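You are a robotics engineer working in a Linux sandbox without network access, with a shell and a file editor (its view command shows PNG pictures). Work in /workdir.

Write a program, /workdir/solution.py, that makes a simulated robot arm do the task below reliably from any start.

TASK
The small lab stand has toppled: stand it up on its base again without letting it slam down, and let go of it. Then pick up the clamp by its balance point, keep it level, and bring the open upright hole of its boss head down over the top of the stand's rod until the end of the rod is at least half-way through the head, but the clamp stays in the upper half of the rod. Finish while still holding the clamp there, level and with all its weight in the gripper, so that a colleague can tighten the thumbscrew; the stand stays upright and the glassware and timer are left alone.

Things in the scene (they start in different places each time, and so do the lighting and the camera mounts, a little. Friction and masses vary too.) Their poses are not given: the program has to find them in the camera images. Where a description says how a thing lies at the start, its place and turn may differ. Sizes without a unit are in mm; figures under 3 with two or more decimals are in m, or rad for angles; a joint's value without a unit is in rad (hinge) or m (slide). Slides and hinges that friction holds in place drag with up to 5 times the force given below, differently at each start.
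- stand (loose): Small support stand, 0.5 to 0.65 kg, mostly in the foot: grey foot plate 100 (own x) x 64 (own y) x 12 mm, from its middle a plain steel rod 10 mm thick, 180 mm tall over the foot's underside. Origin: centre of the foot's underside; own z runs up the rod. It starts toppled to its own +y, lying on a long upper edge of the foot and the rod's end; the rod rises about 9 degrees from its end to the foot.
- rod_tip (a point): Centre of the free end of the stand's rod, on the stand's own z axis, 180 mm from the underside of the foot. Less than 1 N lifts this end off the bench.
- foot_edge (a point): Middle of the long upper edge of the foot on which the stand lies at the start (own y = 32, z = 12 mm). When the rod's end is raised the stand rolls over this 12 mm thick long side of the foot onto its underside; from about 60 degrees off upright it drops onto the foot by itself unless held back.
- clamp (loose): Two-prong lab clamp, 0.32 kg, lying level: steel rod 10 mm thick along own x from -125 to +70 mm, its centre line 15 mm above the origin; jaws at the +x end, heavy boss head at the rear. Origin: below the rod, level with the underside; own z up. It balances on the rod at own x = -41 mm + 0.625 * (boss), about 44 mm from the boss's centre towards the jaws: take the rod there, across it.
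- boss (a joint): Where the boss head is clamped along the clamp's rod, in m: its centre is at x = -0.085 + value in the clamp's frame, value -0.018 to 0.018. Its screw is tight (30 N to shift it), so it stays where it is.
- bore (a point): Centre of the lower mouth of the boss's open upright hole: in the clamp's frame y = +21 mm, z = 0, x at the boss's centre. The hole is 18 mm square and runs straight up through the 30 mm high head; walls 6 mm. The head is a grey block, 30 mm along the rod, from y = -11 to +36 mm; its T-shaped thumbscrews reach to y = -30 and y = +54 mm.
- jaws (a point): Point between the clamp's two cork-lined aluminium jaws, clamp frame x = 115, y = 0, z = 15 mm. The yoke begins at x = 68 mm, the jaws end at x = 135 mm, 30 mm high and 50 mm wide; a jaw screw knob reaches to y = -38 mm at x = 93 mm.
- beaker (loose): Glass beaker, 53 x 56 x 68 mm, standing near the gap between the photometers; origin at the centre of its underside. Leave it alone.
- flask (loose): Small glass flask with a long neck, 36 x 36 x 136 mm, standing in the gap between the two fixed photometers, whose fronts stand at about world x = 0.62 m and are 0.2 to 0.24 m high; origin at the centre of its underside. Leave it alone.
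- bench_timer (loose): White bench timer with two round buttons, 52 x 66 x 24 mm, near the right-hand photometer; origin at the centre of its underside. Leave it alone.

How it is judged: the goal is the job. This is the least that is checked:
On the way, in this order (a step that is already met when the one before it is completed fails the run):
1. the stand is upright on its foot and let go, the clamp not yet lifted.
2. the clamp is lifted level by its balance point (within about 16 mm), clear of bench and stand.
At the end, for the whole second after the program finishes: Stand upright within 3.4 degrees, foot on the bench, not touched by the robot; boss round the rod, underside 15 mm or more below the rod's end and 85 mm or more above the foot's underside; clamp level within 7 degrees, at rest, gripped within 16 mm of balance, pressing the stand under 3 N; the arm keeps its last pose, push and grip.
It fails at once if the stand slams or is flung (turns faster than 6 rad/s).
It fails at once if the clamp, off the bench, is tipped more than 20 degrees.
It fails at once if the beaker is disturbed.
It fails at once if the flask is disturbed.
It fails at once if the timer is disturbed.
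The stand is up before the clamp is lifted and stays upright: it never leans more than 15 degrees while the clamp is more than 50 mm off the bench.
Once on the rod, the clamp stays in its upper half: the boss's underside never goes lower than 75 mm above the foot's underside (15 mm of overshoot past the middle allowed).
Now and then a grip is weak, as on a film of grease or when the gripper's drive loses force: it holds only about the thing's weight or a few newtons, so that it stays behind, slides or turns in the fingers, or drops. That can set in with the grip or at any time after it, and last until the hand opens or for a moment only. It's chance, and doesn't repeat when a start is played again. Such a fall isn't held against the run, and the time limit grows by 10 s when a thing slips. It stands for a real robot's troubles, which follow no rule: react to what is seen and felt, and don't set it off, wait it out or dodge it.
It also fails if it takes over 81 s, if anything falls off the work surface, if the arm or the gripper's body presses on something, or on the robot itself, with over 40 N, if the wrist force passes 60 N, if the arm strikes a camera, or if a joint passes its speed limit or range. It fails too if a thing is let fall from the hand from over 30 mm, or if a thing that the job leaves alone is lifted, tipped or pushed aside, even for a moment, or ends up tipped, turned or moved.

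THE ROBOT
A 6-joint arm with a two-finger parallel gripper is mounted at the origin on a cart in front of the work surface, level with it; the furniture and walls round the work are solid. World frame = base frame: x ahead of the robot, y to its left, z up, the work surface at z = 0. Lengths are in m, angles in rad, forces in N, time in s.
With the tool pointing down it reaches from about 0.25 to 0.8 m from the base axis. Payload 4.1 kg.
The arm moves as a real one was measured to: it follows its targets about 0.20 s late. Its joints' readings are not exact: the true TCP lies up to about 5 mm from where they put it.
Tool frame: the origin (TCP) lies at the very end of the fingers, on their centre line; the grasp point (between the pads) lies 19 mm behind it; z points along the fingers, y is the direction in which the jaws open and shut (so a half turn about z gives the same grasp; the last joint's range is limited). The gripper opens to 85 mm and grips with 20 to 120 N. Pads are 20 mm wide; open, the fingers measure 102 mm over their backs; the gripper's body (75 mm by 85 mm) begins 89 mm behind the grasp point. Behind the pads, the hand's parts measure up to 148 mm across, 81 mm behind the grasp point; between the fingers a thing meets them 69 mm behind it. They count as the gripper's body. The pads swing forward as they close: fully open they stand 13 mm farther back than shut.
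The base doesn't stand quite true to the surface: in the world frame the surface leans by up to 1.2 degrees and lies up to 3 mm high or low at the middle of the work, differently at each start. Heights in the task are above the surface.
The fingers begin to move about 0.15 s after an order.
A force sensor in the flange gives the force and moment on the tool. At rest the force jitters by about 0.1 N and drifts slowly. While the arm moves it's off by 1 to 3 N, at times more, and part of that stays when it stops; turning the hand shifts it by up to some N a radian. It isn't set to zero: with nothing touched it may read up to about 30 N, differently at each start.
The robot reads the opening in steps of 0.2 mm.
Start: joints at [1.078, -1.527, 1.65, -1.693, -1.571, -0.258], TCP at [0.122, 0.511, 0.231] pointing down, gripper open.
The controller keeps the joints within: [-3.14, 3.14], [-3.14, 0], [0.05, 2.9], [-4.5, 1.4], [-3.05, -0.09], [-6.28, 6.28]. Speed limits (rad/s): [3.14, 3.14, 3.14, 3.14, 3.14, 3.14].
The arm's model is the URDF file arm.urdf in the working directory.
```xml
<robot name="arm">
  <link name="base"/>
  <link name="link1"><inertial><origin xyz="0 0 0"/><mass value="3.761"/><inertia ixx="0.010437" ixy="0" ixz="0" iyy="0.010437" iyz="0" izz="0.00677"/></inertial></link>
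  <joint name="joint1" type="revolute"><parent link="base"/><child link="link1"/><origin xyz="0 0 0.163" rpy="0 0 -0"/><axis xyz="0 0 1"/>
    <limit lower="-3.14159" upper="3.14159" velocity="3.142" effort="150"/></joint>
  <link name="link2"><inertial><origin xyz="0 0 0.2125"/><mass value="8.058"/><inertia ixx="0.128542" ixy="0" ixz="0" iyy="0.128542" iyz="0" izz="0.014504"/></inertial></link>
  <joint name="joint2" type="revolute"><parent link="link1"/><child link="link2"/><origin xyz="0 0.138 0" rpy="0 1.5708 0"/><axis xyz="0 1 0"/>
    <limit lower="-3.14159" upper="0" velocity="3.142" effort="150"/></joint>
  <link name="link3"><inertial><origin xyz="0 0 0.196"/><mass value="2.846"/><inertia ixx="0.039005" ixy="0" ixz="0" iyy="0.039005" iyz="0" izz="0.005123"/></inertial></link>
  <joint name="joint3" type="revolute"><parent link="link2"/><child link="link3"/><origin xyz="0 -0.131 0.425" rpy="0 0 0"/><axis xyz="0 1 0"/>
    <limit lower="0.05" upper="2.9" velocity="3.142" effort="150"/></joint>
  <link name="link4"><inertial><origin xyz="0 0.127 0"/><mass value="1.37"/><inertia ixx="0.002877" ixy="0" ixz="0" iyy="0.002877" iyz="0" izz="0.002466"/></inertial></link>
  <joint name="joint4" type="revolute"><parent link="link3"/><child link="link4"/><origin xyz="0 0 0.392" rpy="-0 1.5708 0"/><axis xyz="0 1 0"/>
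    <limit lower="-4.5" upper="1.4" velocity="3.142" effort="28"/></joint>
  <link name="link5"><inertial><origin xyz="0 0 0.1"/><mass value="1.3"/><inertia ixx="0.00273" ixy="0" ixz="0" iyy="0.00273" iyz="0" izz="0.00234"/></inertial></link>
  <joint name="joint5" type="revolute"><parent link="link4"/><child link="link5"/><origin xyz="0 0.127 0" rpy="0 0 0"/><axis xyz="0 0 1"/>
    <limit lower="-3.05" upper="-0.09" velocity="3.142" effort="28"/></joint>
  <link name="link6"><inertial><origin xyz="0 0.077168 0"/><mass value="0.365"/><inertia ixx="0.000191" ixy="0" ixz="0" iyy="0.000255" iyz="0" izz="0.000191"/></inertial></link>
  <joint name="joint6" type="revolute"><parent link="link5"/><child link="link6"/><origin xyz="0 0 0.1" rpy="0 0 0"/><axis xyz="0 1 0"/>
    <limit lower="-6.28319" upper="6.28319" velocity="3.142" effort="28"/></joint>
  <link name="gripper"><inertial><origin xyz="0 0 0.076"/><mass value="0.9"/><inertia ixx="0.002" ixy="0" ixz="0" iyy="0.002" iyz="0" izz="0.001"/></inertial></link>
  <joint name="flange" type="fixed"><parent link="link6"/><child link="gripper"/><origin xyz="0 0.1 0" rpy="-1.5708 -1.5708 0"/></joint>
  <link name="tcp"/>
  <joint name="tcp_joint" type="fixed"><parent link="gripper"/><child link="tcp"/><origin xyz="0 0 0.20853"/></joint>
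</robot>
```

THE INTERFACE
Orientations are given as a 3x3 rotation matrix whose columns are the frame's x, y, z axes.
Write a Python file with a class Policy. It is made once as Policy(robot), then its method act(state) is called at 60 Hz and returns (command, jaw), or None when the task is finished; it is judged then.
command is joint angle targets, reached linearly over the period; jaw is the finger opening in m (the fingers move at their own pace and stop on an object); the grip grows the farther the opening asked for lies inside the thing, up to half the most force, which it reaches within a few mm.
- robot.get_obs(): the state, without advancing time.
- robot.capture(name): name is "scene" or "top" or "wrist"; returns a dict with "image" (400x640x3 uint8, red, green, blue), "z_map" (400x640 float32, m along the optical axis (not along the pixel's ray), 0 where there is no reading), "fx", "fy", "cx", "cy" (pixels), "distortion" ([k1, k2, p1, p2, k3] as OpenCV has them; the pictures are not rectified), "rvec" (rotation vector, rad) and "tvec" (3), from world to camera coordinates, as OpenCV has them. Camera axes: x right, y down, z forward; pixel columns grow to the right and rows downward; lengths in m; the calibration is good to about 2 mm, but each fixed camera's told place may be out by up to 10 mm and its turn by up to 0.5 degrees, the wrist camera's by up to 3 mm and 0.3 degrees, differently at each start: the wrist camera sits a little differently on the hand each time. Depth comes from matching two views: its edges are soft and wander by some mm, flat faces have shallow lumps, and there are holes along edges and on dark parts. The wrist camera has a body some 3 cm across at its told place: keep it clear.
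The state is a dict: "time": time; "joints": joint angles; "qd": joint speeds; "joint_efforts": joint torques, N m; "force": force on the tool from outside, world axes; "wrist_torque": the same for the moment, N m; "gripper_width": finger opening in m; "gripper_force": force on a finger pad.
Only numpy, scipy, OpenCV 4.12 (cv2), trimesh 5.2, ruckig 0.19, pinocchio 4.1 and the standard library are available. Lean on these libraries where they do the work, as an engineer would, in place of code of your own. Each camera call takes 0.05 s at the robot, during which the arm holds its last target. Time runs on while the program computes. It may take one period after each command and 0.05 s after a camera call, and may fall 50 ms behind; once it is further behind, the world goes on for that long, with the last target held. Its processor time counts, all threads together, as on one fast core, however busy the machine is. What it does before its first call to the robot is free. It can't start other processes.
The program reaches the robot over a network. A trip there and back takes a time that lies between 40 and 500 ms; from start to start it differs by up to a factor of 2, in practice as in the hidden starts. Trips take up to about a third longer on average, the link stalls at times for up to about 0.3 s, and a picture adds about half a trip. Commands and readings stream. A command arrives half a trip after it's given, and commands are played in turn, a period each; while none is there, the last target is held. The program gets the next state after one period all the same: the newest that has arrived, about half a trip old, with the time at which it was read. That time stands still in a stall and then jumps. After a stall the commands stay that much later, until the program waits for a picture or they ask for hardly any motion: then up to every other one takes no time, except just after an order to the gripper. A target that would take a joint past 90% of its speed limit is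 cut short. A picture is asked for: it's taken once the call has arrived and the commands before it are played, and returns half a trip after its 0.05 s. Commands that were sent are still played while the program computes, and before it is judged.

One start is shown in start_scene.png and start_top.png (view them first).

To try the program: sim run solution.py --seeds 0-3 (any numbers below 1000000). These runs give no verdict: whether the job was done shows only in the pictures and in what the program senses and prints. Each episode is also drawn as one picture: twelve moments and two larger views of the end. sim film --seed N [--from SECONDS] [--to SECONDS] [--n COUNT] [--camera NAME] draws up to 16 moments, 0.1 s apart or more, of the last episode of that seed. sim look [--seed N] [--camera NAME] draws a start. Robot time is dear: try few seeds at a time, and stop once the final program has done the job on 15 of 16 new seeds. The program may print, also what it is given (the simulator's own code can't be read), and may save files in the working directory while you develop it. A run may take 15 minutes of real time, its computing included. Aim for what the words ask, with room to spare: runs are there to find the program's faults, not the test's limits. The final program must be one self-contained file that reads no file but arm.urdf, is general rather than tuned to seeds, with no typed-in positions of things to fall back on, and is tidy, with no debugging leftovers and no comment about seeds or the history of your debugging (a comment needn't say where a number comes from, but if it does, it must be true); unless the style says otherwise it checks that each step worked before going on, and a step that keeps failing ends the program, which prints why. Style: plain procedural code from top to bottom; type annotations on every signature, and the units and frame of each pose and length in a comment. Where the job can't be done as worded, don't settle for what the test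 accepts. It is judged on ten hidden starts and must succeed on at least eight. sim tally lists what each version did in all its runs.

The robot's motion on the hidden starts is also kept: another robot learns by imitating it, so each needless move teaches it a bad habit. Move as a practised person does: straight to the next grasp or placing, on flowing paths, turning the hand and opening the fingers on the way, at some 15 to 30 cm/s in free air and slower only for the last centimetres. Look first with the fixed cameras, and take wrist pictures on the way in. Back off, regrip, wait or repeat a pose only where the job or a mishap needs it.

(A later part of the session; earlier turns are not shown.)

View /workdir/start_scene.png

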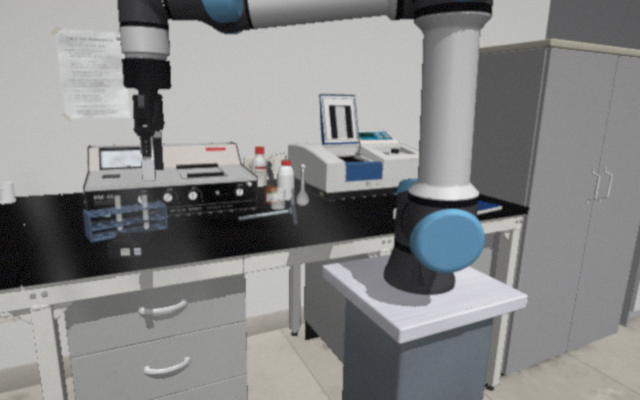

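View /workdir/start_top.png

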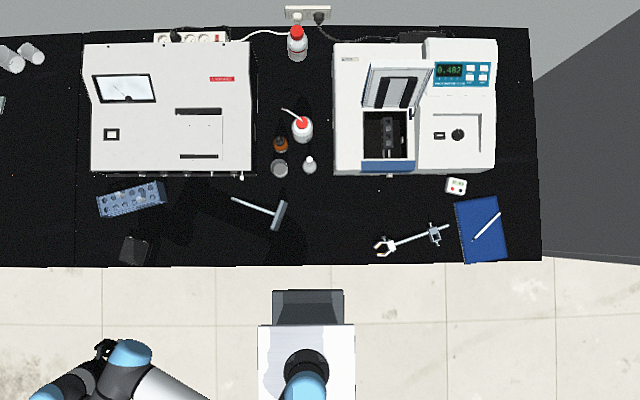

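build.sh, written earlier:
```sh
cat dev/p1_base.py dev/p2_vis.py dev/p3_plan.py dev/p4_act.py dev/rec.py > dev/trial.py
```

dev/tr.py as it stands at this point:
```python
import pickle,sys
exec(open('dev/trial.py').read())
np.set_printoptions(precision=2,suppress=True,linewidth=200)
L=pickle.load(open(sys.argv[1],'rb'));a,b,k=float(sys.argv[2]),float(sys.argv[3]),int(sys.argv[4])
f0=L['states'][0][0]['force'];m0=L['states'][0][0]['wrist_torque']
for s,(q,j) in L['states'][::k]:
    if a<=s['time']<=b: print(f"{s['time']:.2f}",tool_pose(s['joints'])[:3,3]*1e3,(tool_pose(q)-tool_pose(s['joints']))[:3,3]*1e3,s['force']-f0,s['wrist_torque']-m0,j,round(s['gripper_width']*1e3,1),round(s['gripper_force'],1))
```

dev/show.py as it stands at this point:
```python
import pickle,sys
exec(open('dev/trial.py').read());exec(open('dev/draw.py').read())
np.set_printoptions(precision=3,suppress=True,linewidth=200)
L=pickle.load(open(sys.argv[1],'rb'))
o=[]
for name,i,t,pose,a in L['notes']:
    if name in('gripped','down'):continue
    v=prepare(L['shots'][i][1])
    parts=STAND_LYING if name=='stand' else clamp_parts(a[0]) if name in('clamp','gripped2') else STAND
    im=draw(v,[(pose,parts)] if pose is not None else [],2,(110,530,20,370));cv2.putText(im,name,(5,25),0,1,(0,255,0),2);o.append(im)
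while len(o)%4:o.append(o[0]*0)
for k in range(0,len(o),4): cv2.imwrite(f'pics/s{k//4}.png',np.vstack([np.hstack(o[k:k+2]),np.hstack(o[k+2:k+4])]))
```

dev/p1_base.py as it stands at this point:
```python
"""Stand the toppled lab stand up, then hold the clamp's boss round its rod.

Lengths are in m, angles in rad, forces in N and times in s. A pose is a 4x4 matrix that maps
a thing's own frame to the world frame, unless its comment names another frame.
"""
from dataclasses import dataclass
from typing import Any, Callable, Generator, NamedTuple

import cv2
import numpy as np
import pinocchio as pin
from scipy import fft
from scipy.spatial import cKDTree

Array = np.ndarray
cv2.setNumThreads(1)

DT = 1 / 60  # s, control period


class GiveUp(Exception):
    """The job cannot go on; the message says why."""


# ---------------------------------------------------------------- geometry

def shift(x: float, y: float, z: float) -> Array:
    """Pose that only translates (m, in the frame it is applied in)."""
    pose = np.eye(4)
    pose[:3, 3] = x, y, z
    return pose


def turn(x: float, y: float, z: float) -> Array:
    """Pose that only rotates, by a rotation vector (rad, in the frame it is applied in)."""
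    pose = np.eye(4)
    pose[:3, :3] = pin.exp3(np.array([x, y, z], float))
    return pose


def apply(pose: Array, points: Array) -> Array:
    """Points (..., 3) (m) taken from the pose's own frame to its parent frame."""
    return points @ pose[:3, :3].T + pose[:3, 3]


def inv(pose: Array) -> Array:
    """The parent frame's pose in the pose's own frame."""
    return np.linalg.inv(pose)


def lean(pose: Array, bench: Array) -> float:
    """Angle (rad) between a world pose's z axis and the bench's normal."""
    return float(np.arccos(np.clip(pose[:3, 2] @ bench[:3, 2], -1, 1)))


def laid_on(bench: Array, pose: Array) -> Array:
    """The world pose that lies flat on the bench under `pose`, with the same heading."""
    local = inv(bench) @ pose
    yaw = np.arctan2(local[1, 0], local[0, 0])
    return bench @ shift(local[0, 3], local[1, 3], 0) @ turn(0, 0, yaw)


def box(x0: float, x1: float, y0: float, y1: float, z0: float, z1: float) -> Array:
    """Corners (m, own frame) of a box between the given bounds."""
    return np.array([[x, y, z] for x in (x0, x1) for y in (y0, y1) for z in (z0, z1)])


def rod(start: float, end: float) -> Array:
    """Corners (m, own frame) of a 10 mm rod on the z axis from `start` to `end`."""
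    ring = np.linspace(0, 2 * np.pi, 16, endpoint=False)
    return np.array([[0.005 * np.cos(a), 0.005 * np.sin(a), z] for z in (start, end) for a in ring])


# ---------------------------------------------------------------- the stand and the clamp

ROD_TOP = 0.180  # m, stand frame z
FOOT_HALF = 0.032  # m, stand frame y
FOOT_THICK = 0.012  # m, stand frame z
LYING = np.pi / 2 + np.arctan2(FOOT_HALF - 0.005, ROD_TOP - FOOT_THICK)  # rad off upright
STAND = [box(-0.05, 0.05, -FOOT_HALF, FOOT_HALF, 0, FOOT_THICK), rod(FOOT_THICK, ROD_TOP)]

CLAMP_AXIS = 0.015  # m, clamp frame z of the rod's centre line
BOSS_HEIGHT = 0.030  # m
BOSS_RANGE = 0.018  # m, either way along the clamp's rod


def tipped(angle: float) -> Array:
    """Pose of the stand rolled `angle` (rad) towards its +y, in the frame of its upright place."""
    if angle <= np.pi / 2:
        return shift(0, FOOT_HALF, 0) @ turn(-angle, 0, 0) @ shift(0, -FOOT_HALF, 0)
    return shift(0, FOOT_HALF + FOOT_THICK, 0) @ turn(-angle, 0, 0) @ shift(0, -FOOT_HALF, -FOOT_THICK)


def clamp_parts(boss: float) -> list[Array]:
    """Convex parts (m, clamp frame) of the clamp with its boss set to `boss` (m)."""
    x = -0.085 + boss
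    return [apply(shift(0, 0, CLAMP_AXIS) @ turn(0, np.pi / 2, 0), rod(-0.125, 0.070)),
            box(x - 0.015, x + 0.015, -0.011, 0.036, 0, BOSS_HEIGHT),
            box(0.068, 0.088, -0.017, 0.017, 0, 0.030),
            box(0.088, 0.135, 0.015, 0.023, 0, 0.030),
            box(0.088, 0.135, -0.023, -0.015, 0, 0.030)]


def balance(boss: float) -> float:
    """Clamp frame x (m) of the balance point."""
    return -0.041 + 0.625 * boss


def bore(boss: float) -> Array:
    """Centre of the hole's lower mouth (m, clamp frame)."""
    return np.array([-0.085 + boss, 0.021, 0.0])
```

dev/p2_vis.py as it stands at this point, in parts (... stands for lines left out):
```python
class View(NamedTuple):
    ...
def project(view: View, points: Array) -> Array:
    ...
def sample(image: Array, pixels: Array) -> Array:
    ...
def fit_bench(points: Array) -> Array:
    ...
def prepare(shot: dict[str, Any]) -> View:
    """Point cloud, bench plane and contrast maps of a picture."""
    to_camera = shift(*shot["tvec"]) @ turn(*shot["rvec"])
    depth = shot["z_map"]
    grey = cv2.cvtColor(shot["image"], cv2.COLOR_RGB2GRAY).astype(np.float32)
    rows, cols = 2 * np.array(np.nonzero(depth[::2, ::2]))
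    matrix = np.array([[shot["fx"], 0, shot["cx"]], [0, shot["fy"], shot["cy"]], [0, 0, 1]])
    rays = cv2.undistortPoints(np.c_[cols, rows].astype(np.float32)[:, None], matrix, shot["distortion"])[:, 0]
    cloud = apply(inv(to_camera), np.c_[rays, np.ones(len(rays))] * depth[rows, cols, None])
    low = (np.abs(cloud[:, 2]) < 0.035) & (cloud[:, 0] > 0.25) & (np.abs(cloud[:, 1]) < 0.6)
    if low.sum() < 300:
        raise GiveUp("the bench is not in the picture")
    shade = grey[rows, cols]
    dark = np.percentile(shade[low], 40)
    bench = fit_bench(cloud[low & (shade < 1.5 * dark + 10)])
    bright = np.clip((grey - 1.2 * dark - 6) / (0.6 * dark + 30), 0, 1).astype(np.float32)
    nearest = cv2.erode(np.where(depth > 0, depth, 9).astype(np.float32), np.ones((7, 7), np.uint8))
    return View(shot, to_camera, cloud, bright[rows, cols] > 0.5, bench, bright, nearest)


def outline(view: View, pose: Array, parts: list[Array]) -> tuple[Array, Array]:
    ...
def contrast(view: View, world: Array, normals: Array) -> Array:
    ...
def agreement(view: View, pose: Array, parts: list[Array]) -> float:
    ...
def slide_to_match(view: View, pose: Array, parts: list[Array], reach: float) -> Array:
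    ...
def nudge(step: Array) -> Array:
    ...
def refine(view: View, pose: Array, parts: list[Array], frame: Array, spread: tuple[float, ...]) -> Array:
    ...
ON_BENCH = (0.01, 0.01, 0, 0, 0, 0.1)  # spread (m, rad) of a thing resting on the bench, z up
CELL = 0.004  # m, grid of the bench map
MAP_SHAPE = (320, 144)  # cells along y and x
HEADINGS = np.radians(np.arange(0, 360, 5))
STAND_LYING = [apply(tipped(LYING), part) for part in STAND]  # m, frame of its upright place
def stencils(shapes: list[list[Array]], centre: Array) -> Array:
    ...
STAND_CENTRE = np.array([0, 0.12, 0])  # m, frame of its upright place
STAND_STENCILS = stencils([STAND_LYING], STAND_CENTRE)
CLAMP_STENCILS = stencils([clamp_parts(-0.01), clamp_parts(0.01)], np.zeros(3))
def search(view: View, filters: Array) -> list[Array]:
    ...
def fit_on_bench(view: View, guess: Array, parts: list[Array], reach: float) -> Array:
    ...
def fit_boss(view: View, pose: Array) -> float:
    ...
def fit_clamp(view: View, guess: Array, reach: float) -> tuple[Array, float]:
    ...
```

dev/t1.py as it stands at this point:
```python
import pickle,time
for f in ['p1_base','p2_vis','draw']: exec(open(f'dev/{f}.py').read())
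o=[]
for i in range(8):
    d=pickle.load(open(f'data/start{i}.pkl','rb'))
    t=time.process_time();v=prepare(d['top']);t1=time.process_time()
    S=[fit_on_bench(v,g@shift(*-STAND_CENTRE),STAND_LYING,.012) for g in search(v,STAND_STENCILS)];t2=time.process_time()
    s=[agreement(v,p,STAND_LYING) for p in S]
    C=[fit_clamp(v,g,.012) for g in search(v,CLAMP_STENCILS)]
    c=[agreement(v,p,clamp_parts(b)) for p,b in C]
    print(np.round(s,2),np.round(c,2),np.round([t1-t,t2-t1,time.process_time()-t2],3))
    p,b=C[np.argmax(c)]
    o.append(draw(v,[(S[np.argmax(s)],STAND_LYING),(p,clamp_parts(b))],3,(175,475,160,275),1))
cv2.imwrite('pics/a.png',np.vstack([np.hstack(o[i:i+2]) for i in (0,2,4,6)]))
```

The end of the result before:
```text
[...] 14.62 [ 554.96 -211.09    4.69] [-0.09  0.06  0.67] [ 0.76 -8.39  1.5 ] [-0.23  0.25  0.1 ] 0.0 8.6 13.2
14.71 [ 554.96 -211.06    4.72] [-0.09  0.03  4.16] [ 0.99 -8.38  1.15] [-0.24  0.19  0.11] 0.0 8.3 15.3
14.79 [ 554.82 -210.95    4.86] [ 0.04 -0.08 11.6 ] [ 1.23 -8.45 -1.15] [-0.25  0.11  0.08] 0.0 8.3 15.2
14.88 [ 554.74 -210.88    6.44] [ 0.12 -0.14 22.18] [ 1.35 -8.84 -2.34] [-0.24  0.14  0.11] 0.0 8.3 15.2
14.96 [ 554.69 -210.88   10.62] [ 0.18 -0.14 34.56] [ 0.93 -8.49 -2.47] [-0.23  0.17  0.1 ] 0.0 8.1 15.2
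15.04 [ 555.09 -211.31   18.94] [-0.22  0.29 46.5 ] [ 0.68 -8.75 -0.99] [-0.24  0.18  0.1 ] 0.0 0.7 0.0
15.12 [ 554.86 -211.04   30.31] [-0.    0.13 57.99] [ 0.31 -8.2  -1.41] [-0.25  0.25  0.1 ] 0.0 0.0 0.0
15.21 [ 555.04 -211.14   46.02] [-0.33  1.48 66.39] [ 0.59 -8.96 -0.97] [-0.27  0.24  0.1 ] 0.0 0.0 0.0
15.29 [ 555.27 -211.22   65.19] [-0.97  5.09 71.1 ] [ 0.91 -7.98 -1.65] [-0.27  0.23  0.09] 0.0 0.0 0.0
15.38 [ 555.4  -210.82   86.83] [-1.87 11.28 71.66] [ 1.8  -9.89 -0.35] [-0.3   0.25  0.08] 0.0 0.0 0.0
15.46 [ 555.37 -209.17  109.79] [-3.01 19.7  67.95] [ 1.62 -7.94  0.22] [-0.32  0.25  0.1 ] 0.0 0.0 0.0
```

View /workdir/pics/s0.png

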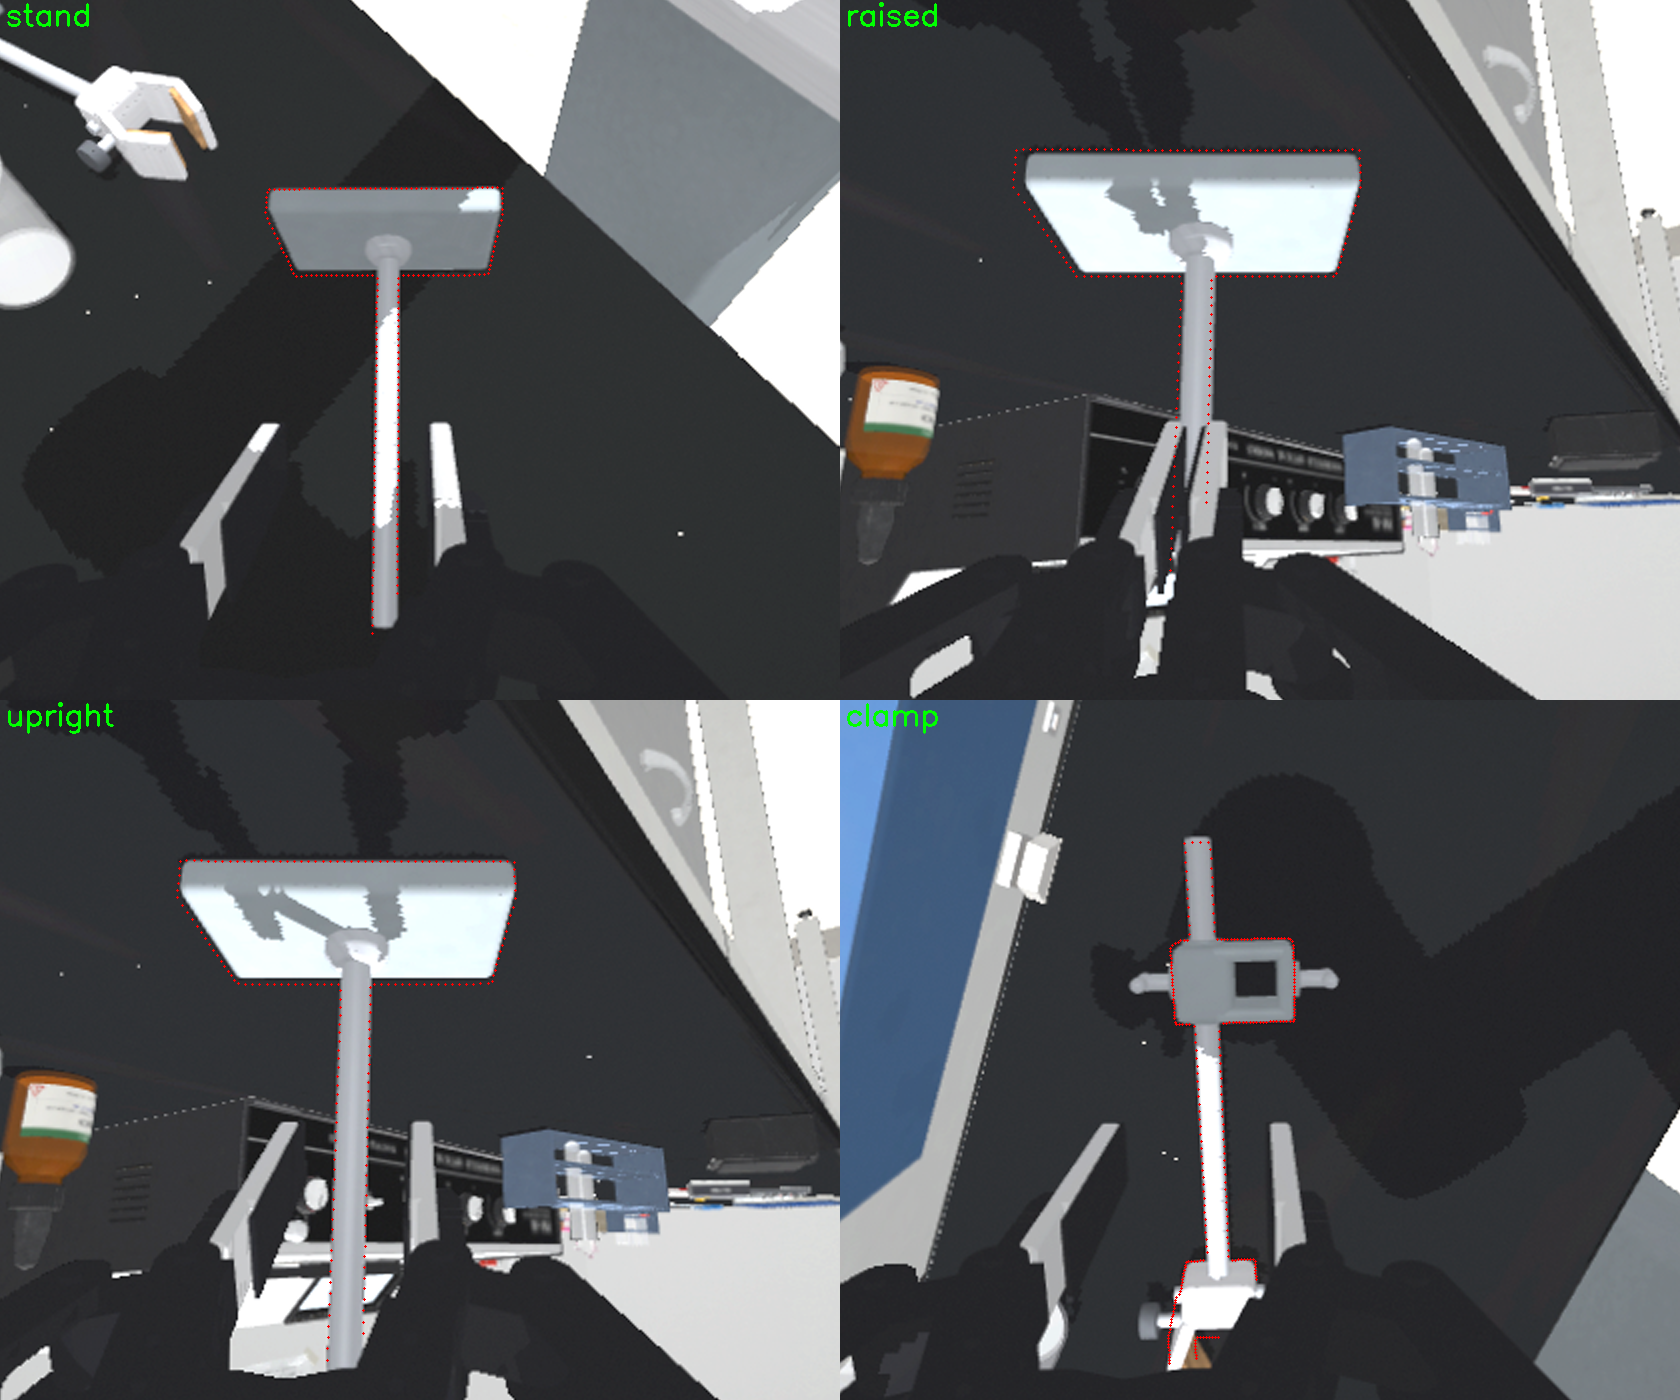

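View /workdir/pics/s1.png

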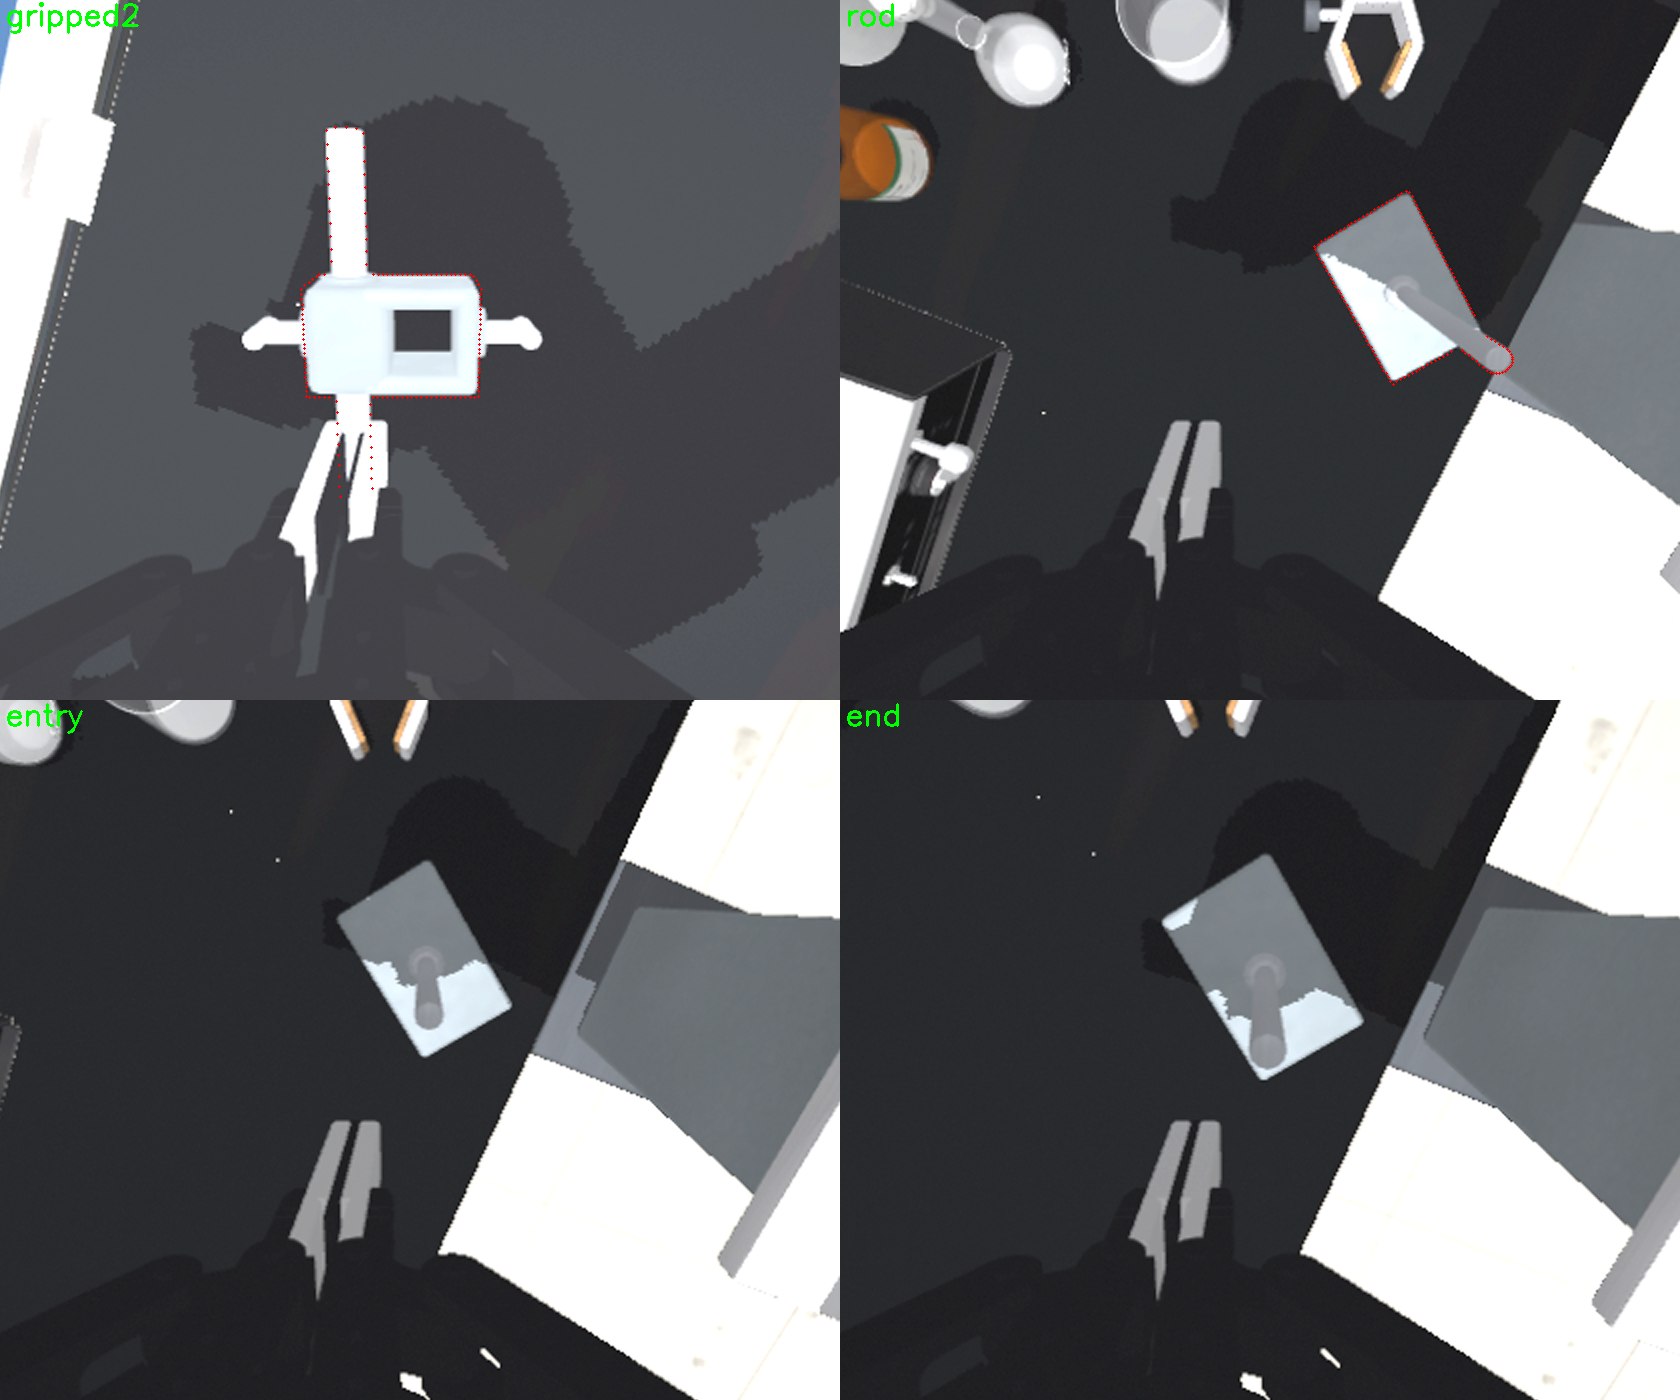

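```bash
cd /workdir; cat > dev/t3.py <<'E'
import pickle,sys,itertools
exec(open('dev/trial.py').read());exec(open('dev/draw.py').read())
np.set_printoptions(precision=2,suppress=True,linewidth=200)
def rounded(b,r):
    lo,hi=b.min(0)+r,b.max(0)-r;c=(lo+hi)/2;out=[]
    for p in box(*np.c_[lo,hi].ravel()):
        s=np.sign(p-c)
        for d in [(1,0,0),(0,1,0),(0,0,1),(1,1,0),(1,0,1),(0,1,1)]: out.append(p+r*s*d/np.linalg.norm(d))
    return np.array(out)
for f in ['data/run7655513317.pkl','data/run7628748125.pkl']:
    L=pickle.load(open(f,'rb'))
    s0=L['states'][0][0];R0=tool_pose(s0['joints'])[:3,:3];b=R0.T@s0['force']
    for s,(q,j) in L['states'][200:700:12]:
        print(f"{s['time']:.2f}",s['force']-tool_pose(s['joints'])[:3,:3]@b,s['force']-s0['force'],s['gripper_force'].__round__())
    print(L['states'][-1][1])
    for name,i,t,pose,a in L['notes']:
        if name not in('stand','raised','upright','rod'):continue
        v=prepare(L['shots'][i][1]);print(name,'bench',v.bench[:2,2]*57.3,(pose[2,3]-(inv(v.bench)@pose)[2,3])*1e3)
        for r in (1e-5,.002,.003):
            parts=[rounded(STAND[0],r),STAND[1]]
            if name=='stand':parts=[apply(tipped(LYING),p) for p in parts]
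            p=pose
            for k in range(2):p=refine(v,p,parts,p,(.01,.01,.01,.05,.05,.05))
            l=inv(v.bench)@p
            print('   ',r,round(agreement(v,p,parts),2),'h',round(l[2,3]*1e3,1),'tilt',(inv(p)@v.bench)[:2,2]*57.3,(inv(pose)@p)[:3,3]*1e3)
E
python dev/t3.py
```

```text
3.68 [14.53 13.76 -6.69] [-2.63 -8.16  3.14] 0
4.04 [14.52 14.1  -6.67] [-3.12 -7.4   3.29] 0
4.24 [14.86 13.92 -6.04] [-2.78 -7.57  3.92] 0
4.44 [15.15 14.08 -6.32] [-2.48 -7.43  3.64] 0
4.64 [15.42 14.11 -6.98] [-2.15 -7.46  2.99] 0
4.84 [14.45 13.87 -6.96] [-3.09 -7.74  3.03] 0
5.04 [14.44 13.64 -7.06] [-3.1  -7.97  2.93] 0
5.24 [14.51 13.76 -6.57] [-3.03 -7.85  3.43] 0
5.44 [14.36 14.15 -6.53] [-3.18 -7.46  3.46] 0
5.64 [14.95 13.77 -4.48] [-2.58 -7.85  5.51] 63
5.84 [15.54 13.94 -4.43] [-1.99 -7.68  5.55] 63
6.04 [15.71 14.18 -5.71] [-1.81 -7.43  4.25] 63
6.24 [15.2  13.95 -7.18] [-2.29 -7.59  2.55] 63
6.44 [15.04 13.96 -6.91] [-2.31 -7.39  2.14] 63
6.64 [14.78 12.33 -6.14] [-2.28 -8.59  1.65] 63
6.83 [13.83 11.28 -6.48] [-2.71 -8.9  -0.41] 62
7.04 [12.39 10.03 -4.92] [-3.24 -8.83 -1.14] 62
7.24 [11.52  9.92 -3.14] [-2.79 -7.1  -1.66] 62
7.44 [8.94 9.36 2.32] [-3.65 -5.32  1.76] 63
7.64 [7.1  6.12 9.29] [-3.47 -5.86  7.25] 63
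7.84 [ 5.34  3.43 18.53] [-3.12 -5.79 15.71] 64
8.04 [ 0.64 -1.21 26.77] [-5.83 -7.87 23.84] 64
8.24 [-6.52 -5.48 36.72] [-11.3   -9.98  34.15] 65
8.44 [-3.25 -9.96 25.01] [ -6.74 -12.86  22.99] 64
8.64 [ -1.54 -10.29  15.87] [ -4.2  -12.14  14.35] 64
8.84 [-0.55 -8.79 10.58] [ -2.77 -10.08   9.37] 64
9.04 [ 3.76 -4.39  9.48] [ 1.7  -5.48  8.4 ] 63
9.38 [ 4.06 -3.62 10.43] [ 2.04 -4.67  9.38] 63
9.57 [ 4.06 -3.65 10.24] [ 2.05 -4.69  9.19] 63
9.78 [-5.21 -5.93 22.22] [-7.22 -6.97 21.17] 64
9.97 [-8.98 -5.28 32.2 ] [-10.97  -6.31  31.16] 64
10.18 [-9.09 -5.02 34.57] [-11.07  -6.05  33.53] 64
10.51 [ 0.4  -5.09 -2.28] [-1.67 -6.14 -3.34] 0
10.71 [ 0.67 -5.05 -2.4 ] [-1.41 -6.1  -3.46] 0
10.91 [ 1.62 -4.92 -3.47] [-0.47 -5.96 -4.53] 0
11.11 [-0.33 -5.69 -3.42] [-2.48 -6.79 -4.51] 0
11.31 [-0.39 -4.86 -2.4 ] [-3.26 -6.4  -3.81] 0
11.51 [ 1.96 -3.34 -3.25] [-2.74 -6.45 -5.4 ] 0
11.71 [ 4.3  -1.85  0.66] [-2.5  -8.31 -2.21] 0
11.91 [8.1  2.55 2.12] [ 0.55 -8.58 -0.75] 0
12.11 [7.1  6.56 1.01] [ 0.63 -8.85 -1.02] 0
12.31 [5.88 9.45 1.43] [ 1.08 -8.57  0.49] 0
(array([-0.14, -1.69,  2.02, -1.9 , -1.55,  1.04]), 0.0)
stand bench [ 0.27 -0.68] 2.8946626407496945
    1e-05 0.95 h -6.2 tilt [-0.31 -2.83] [-0.11 -9.51 -6.15]
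    0.002 0.98 h -3.5 tilt [-0.15 -1.43] [-0.09 -6.02 -3.52]
    0.003 0.99 h -1.5 tilt [-0.15 -0.73] [-0.19 -3.74 -1.49]
raised bench [-0.12 -0.97] 4.344447342480405
    1e-05 0.85 h -3.0 tilt [-0.42 -2.29] [-0.34  7.72 -4.49]
    0.002 0.88 h -1.5 tilt [-0.17 -0.94] [-0.5   5.16 -3.06]
    0.003 0.87 h -0.4 tilt [-0.04 -0.4 ] [-0.68  3.07 -1.89]
upright bench [-0.19 -0.99] 4.5747824336821505
    1e-05 0.86 h -3.2 tilt [-0.38 -2.46] [ 0.13  2.97 -3.16]
    0.002 0.9 h -1.5 tilt [-0.16 -1.12] [-0.09  0.01 -1.48]
    0.003 0.9 h -0.5 tilt [-0.1  -0.51] [-0.26 -1.76 -0.5 ]
rod bench [ 0.17 -1.06] 3.2725198681985015
    1e-05 0.91 h -7.9 tilt [0.32 0.31] [-1.84 -0.75 -7.89]
    0.002 0.92 h -3.7 tilt [0.01 0.16] [-1.1  -0.45 -3.68]
    0.003 0.92 h -1.5 tilt [-0.1   0.09] [-0.73 -0.3  -1.53]
3.57 [-0.45 -5.96  0.87] [-6.86  3.28 -3.51] 0
3.76 [ 1.41 -5.13  2.33] [-4.71  4.45 -2.2 ] 0
3.97 [-0.14 -5.19  1.37] [-6.    4.62 -3.26] 0
4.17 [ 0.32 -5.44  3.34] [-5.39  4.5  -1.36] 0
4.37 [ 1.69 -6.12  4.81] [-3.94  3.88  0.07] 0
4.57 [ 1.41 -5.57  2.55] [-4.19  4.45 -2.19] 0
4.90 [ 0.44 -5.42  3.34] [-5.14  4.61 -1.41] 0
5.10 [ 0.22 -4.26  3.05] [-5.36  5.77 -1.7 ] 0
5.30 [-0.1  -5.49  3.35] [-5.7   4.54 -1.39] 0
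5.50 [ 0.36 -5.96  2.73] [-5.27  4.06 -2.  ] 0
5.70 [ 0.14 -5.53  2.33] [-5.49  4.49 -2.4 ] 0
5.90 [ 0.07 -5.01  2.75] [-5.56  5.02 -1.98] 0
6.09 [ 0.26 -4.99  2.84] [-5.37  5.03 -1.88] 0
6.30 [ 0.17 -5.16  2.78] [-5.47  4.86 -1.94] 0
6.50 [-1.09 -4.66  4.62] [-6.72  5.36 -0.11] 62
6.70 [-1.12 -4.78  4.45] [-6.76  5.25 -0.28] 62
6.90 [-0.4  -5.1   2.35] [-6.06  4.98 -2.35] 62
7.10 [-0.99 -4.51  2.89] [-6.73  5.77 -1.74] 62
7.29 [-0.56 -5.8   2.57] [-6.48  4.91 -1.89] 62
7.50 [-0.04 -6.19  2.13] [-6.25  5.27 -1.94] 62
7.70 [ 0.36 -7.5   1.16] [-6.24  4.91 -2.29] 62
7.90 [ 0.89 -7.68  1.83] [-6.12  5.79 -0.66] 62
8.10 [ 2.32 -9.73  1.01] [-5.07  4.77 -0.18] 62
8.30 [  3.   -10.92   0.35] [-4.69  4.42  0.75] 62
8.50 [  4.35 -13.35  -2.08] [-3.52  2.52  0.05] 62
8.69 [  4.12 -14.5   -3.4 ] [-3.78  1.56  0.36] 62
8.90 [  3.83 -15.68  -4.04] [-4.01  0.32  1.28] 62
9.10 [  4.36 -16.06  -3.62] [-3.36 -0.27  2.88] 62
9.30 [  4.91 -14.87  -3.91] [-2.69  0.67  3.41] 62
9.50 [  4.57 -15.53  -4.62] [-2.95 -0.18  3.2 ] 62
9.70 [  4.68 -15.45  -3.57] [-2.8  -0.18  4.46] 62
9.90 [  2.9  -13.28  -4.15] [-4.56  1.95  3.94] 62
10.22 [  2.87 -13.13  -4.53] [-4.6   2.1   3.57] 62
10.43 [  3.4  -14.    -1.75] [-4.06  1.23  6.35] 62
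10.62 [  3.95 -15.25   3.59] [-3.51 -0.02 11.69] 62
10.82 [  4.03 -15.3    4.75] [-3.43 -0.07 12.85] 62
11.03 [  3.43 -13.57  -7.12] [-4.03  1.66  0.97] 0
11.39 [  3.91 -13.64  -7.19] [-3.55  1.59  0.91] 0
11.60 [  2.69 -12.97  -8.24] [-4.78  2.26 -0.13] 0
(array([-0.98, -0.34,  0.15, -0.48, -1.42,  0.14]), 0.044)
stand bench [ 1.33 -0.36] -2.2936411373027736
    1e-05 0.88 h -4.0 tilt [-0.32 -2.68] [-0.08 -6.53 -3.98]
    0.002 0.89 h -2.3 tilt [-0.26 -1.01] [-0.05 -2.62 -2.3 ]
    0.003 0.91 h -1.3 tilt [-0.2  -0.09] [-0.09 -0.42 -1.32]
raised bench [ 0.97 -0.47] 1.2149994723601936
    1e-05 0.85 h -3.1 tilt [-0.39 -2.51] [ 2.01  4.26 -2.63]
    0.002 0.85 h -1.5 tilt [-0.13 -1.09] [ 1.86  2.02 -1.02]
    0.003 0.85 h -0.6 tilt [-0.02 -0.41] [ 1.73  0.63 -0.04]
upright bench [ 0.98 -0.5 ] 1.2247561090913515
    1e-05 0.81 h -3.4 tilt [-0.48 -2.6 ] [ 0.05  2.75 -3.4 ]
    0.002 0.84 h -1.8 tilt [-0.18 -1.05] [-0.1   0.56 -1.84]
    0.003 0.85 h -0.8 tilt [-0.01 -0.31] [-0.18 -0.91 -0.78]
```

```bash
cd /workdir; python - <<'E'
s=open('dev/p1_base.py').read()
s=s.replace('''def rod(start''','''def rounded(corners: Array, radius: float) -> Array:
    """Corners (m, own frame) of a box once its edges are rounded to `radius` (m)."""
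    sides = np.sign(corners - corners.mean(0))
    ways = np.vstack([np.eye(3), (1 - np.eye(3)) / np.sqrt(2)])
    return np.vstack([corners + radius * sides * (way - 1) for way in ways])


def rod(start''')
s=s.replace("STAND = [box(-0.05, 0.05, -FOOT_HALF, FOOT_HALF, 0, FOOT_THICK), rod","STAND = [rounded(box(-0.05, 0.05, -FOOT_HALF, FOOT_HALF, 0, FOOT_THICK), 0.0035), rod")
s=s.replace("box(x - 0.015, x + 0.015, -0.011, 0.036, 0, BOSS_HEIGHT),","rounded(box(x - 0.015, x + 0.015, -0.011, 0.036, 0, BOSS_HEIGHT), 0.0025),")
s=s.replace('''says why."""
''','''says why."""


class Mishap(Exception):
    """A step went wrong but may be tried again. Arguments: the thing to find anew, and why."""
''')
open('dev/p1_base.py','w').write(s)
s=open('dev/p2_vis.py').read()
s=s.replace('''    dark = np.percentile(shade[low], 40)
    bench = fit_bench(cloud[low & (shade < 1.5 * dark + 10)])
''','''    bare = low & (shade < 1.6 * np.percentile(shade[low], 40) + 10)
    bench = fit_bench(cloud[bare])
    dark = np.percentile(shade[bare], 75)
''')
s=s.replace("(grey - 1.2 * dark - 6) / (0.6 * dark + 30)","(grey - 1.1 * dark - 6) / (0.6 * dark + 30)")
open('dev/p2_vis.py','w').write(s)
E
sh dev/build.sh; cat > dev/t4.py <<'E'
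import pickle,sys,itertools
exec(open('dev/trial.py').read());exec(open('dev/draw.py').read())
np.set_printoptions(precision=2,suppress=True,linewidth=200)
L=pickle.load(open('data/run7655513317.pkl','rb'));o=[]
for name,i,t,pose,a in L['notes']:
    if name in('clamp','gripped2'):
        v=prepare(L['shots'][i][1]);p0,b=fit_clamp(v,pose,.008)
        c=apply(inv(p0),v.cloud);x=bore(b)[0];k=(abs(c[:,0]-x)<.01)&(abs(c[:,1])<.007)&(abs(c[:,2]-.03)<.02);print(name,b,agreement(v,p0,clamp_parts(b)),k.sum(),np.median(c[k,2]))
        o.append(draw(v,[(p0,clamp_parts(b))],5,(220,400,70,250),1))
        for r in (1e-5,.0015,.0025,.0035):
            parts=clamp_parts(b);parts[1]=rounded(box(x - 0.015, x + 0.015, -0.011, 0.036, 0, BOSS_HEIGHT),r);p=p0
            for k in range(2):p=refine(v,p,parts,p@shift(balance(b),0,.015),(.005,.005,.005,.1,.1,.05))
            print('  ',r,round(agreement(v,p,parts),2),(apply(inv(p0)@p,bore(b))-bore(b))*1e3,pin.log3((inv(p0)@p)[:3,:3])*57.3)
    if name=='rod':
        v=prepare(L['shots'][i][1]);c=L['shots'][i][1]
        print(agreement(v,fit_on_bench(v,pose,STAND,.01),STAND))
        im=cv2.resize(c['image'][0:90,380:470,::-1],None,fx=10,fy=10,interpolation=cv2.INTER_CUBIC)
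v=prepare(L['shots'][1][1]);cl=[n for n in L['notes'] if n[0]=='clamp'][0]
v=prepare(L['shots'][[n for n in L['notes'] if n[0]=='rod'][0][1]][1])
p,b=fit_clamp(v,cl[3],.01)
g=np.stack([*np.meshgrid(np.arange(.05,.14,.0001),np.arange(-.045,.045,.0001)),np.full((900,900),.03)],-1)[:900,:900] if 0 else np.stack([*np.meshgrid(.05+np.arange(900)*1e-4,-.045+np.arange(900)*1e-4),np.full((900,900),.03)],-1)
im=sample(v.shot['image'][...,::-1].copy(),project(v,apply(cl[3],g)));im[::100]=255;im[:,::100]=255
cv2.imwrite('pics/a.png',np.hstack(o+[im]))
E
python dev/t4.py
```

View /workdir/pics/a.png

```text
clamp 0.012999999999999998 0.7796767950057983 115 0.029758088559241502
   1e-05 0.77 [ 1.17 -0.82 -6.05] [-1.22 -1.61  0.16]
   0.0015 0.78 [ 0.92 -0.65 -4.48] [-1.04 -1.12  0.12]
   0.0025 0.78 [ 0.63 -0.42 -2.84] [-0.73 -0.67  0.07]
   0.0035 0.78 [ 0.3  -0.24 -1.07] [-0.55 -0.19  0.03]
gripped2 0.015999999999999993 0.7432782053947449 234 0.029877994446535668
   1e-05 0.69 [ 0.99 -1.05 -3.87] [-2.05 -1.76 -0.04]
   0.0015 0.73 [ 0.64 -0.61 -2.6 ] [-1.14 -0.81  0.01]
   0.0025 0.73 [ 0.38 -0.32 -1.63] [-0.6  -0.16  0.03]
   0.0035 0.72 [-0.16  0.12  1.02] [ 0.32  0.06 -0.05]
0.9053648710250854
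```

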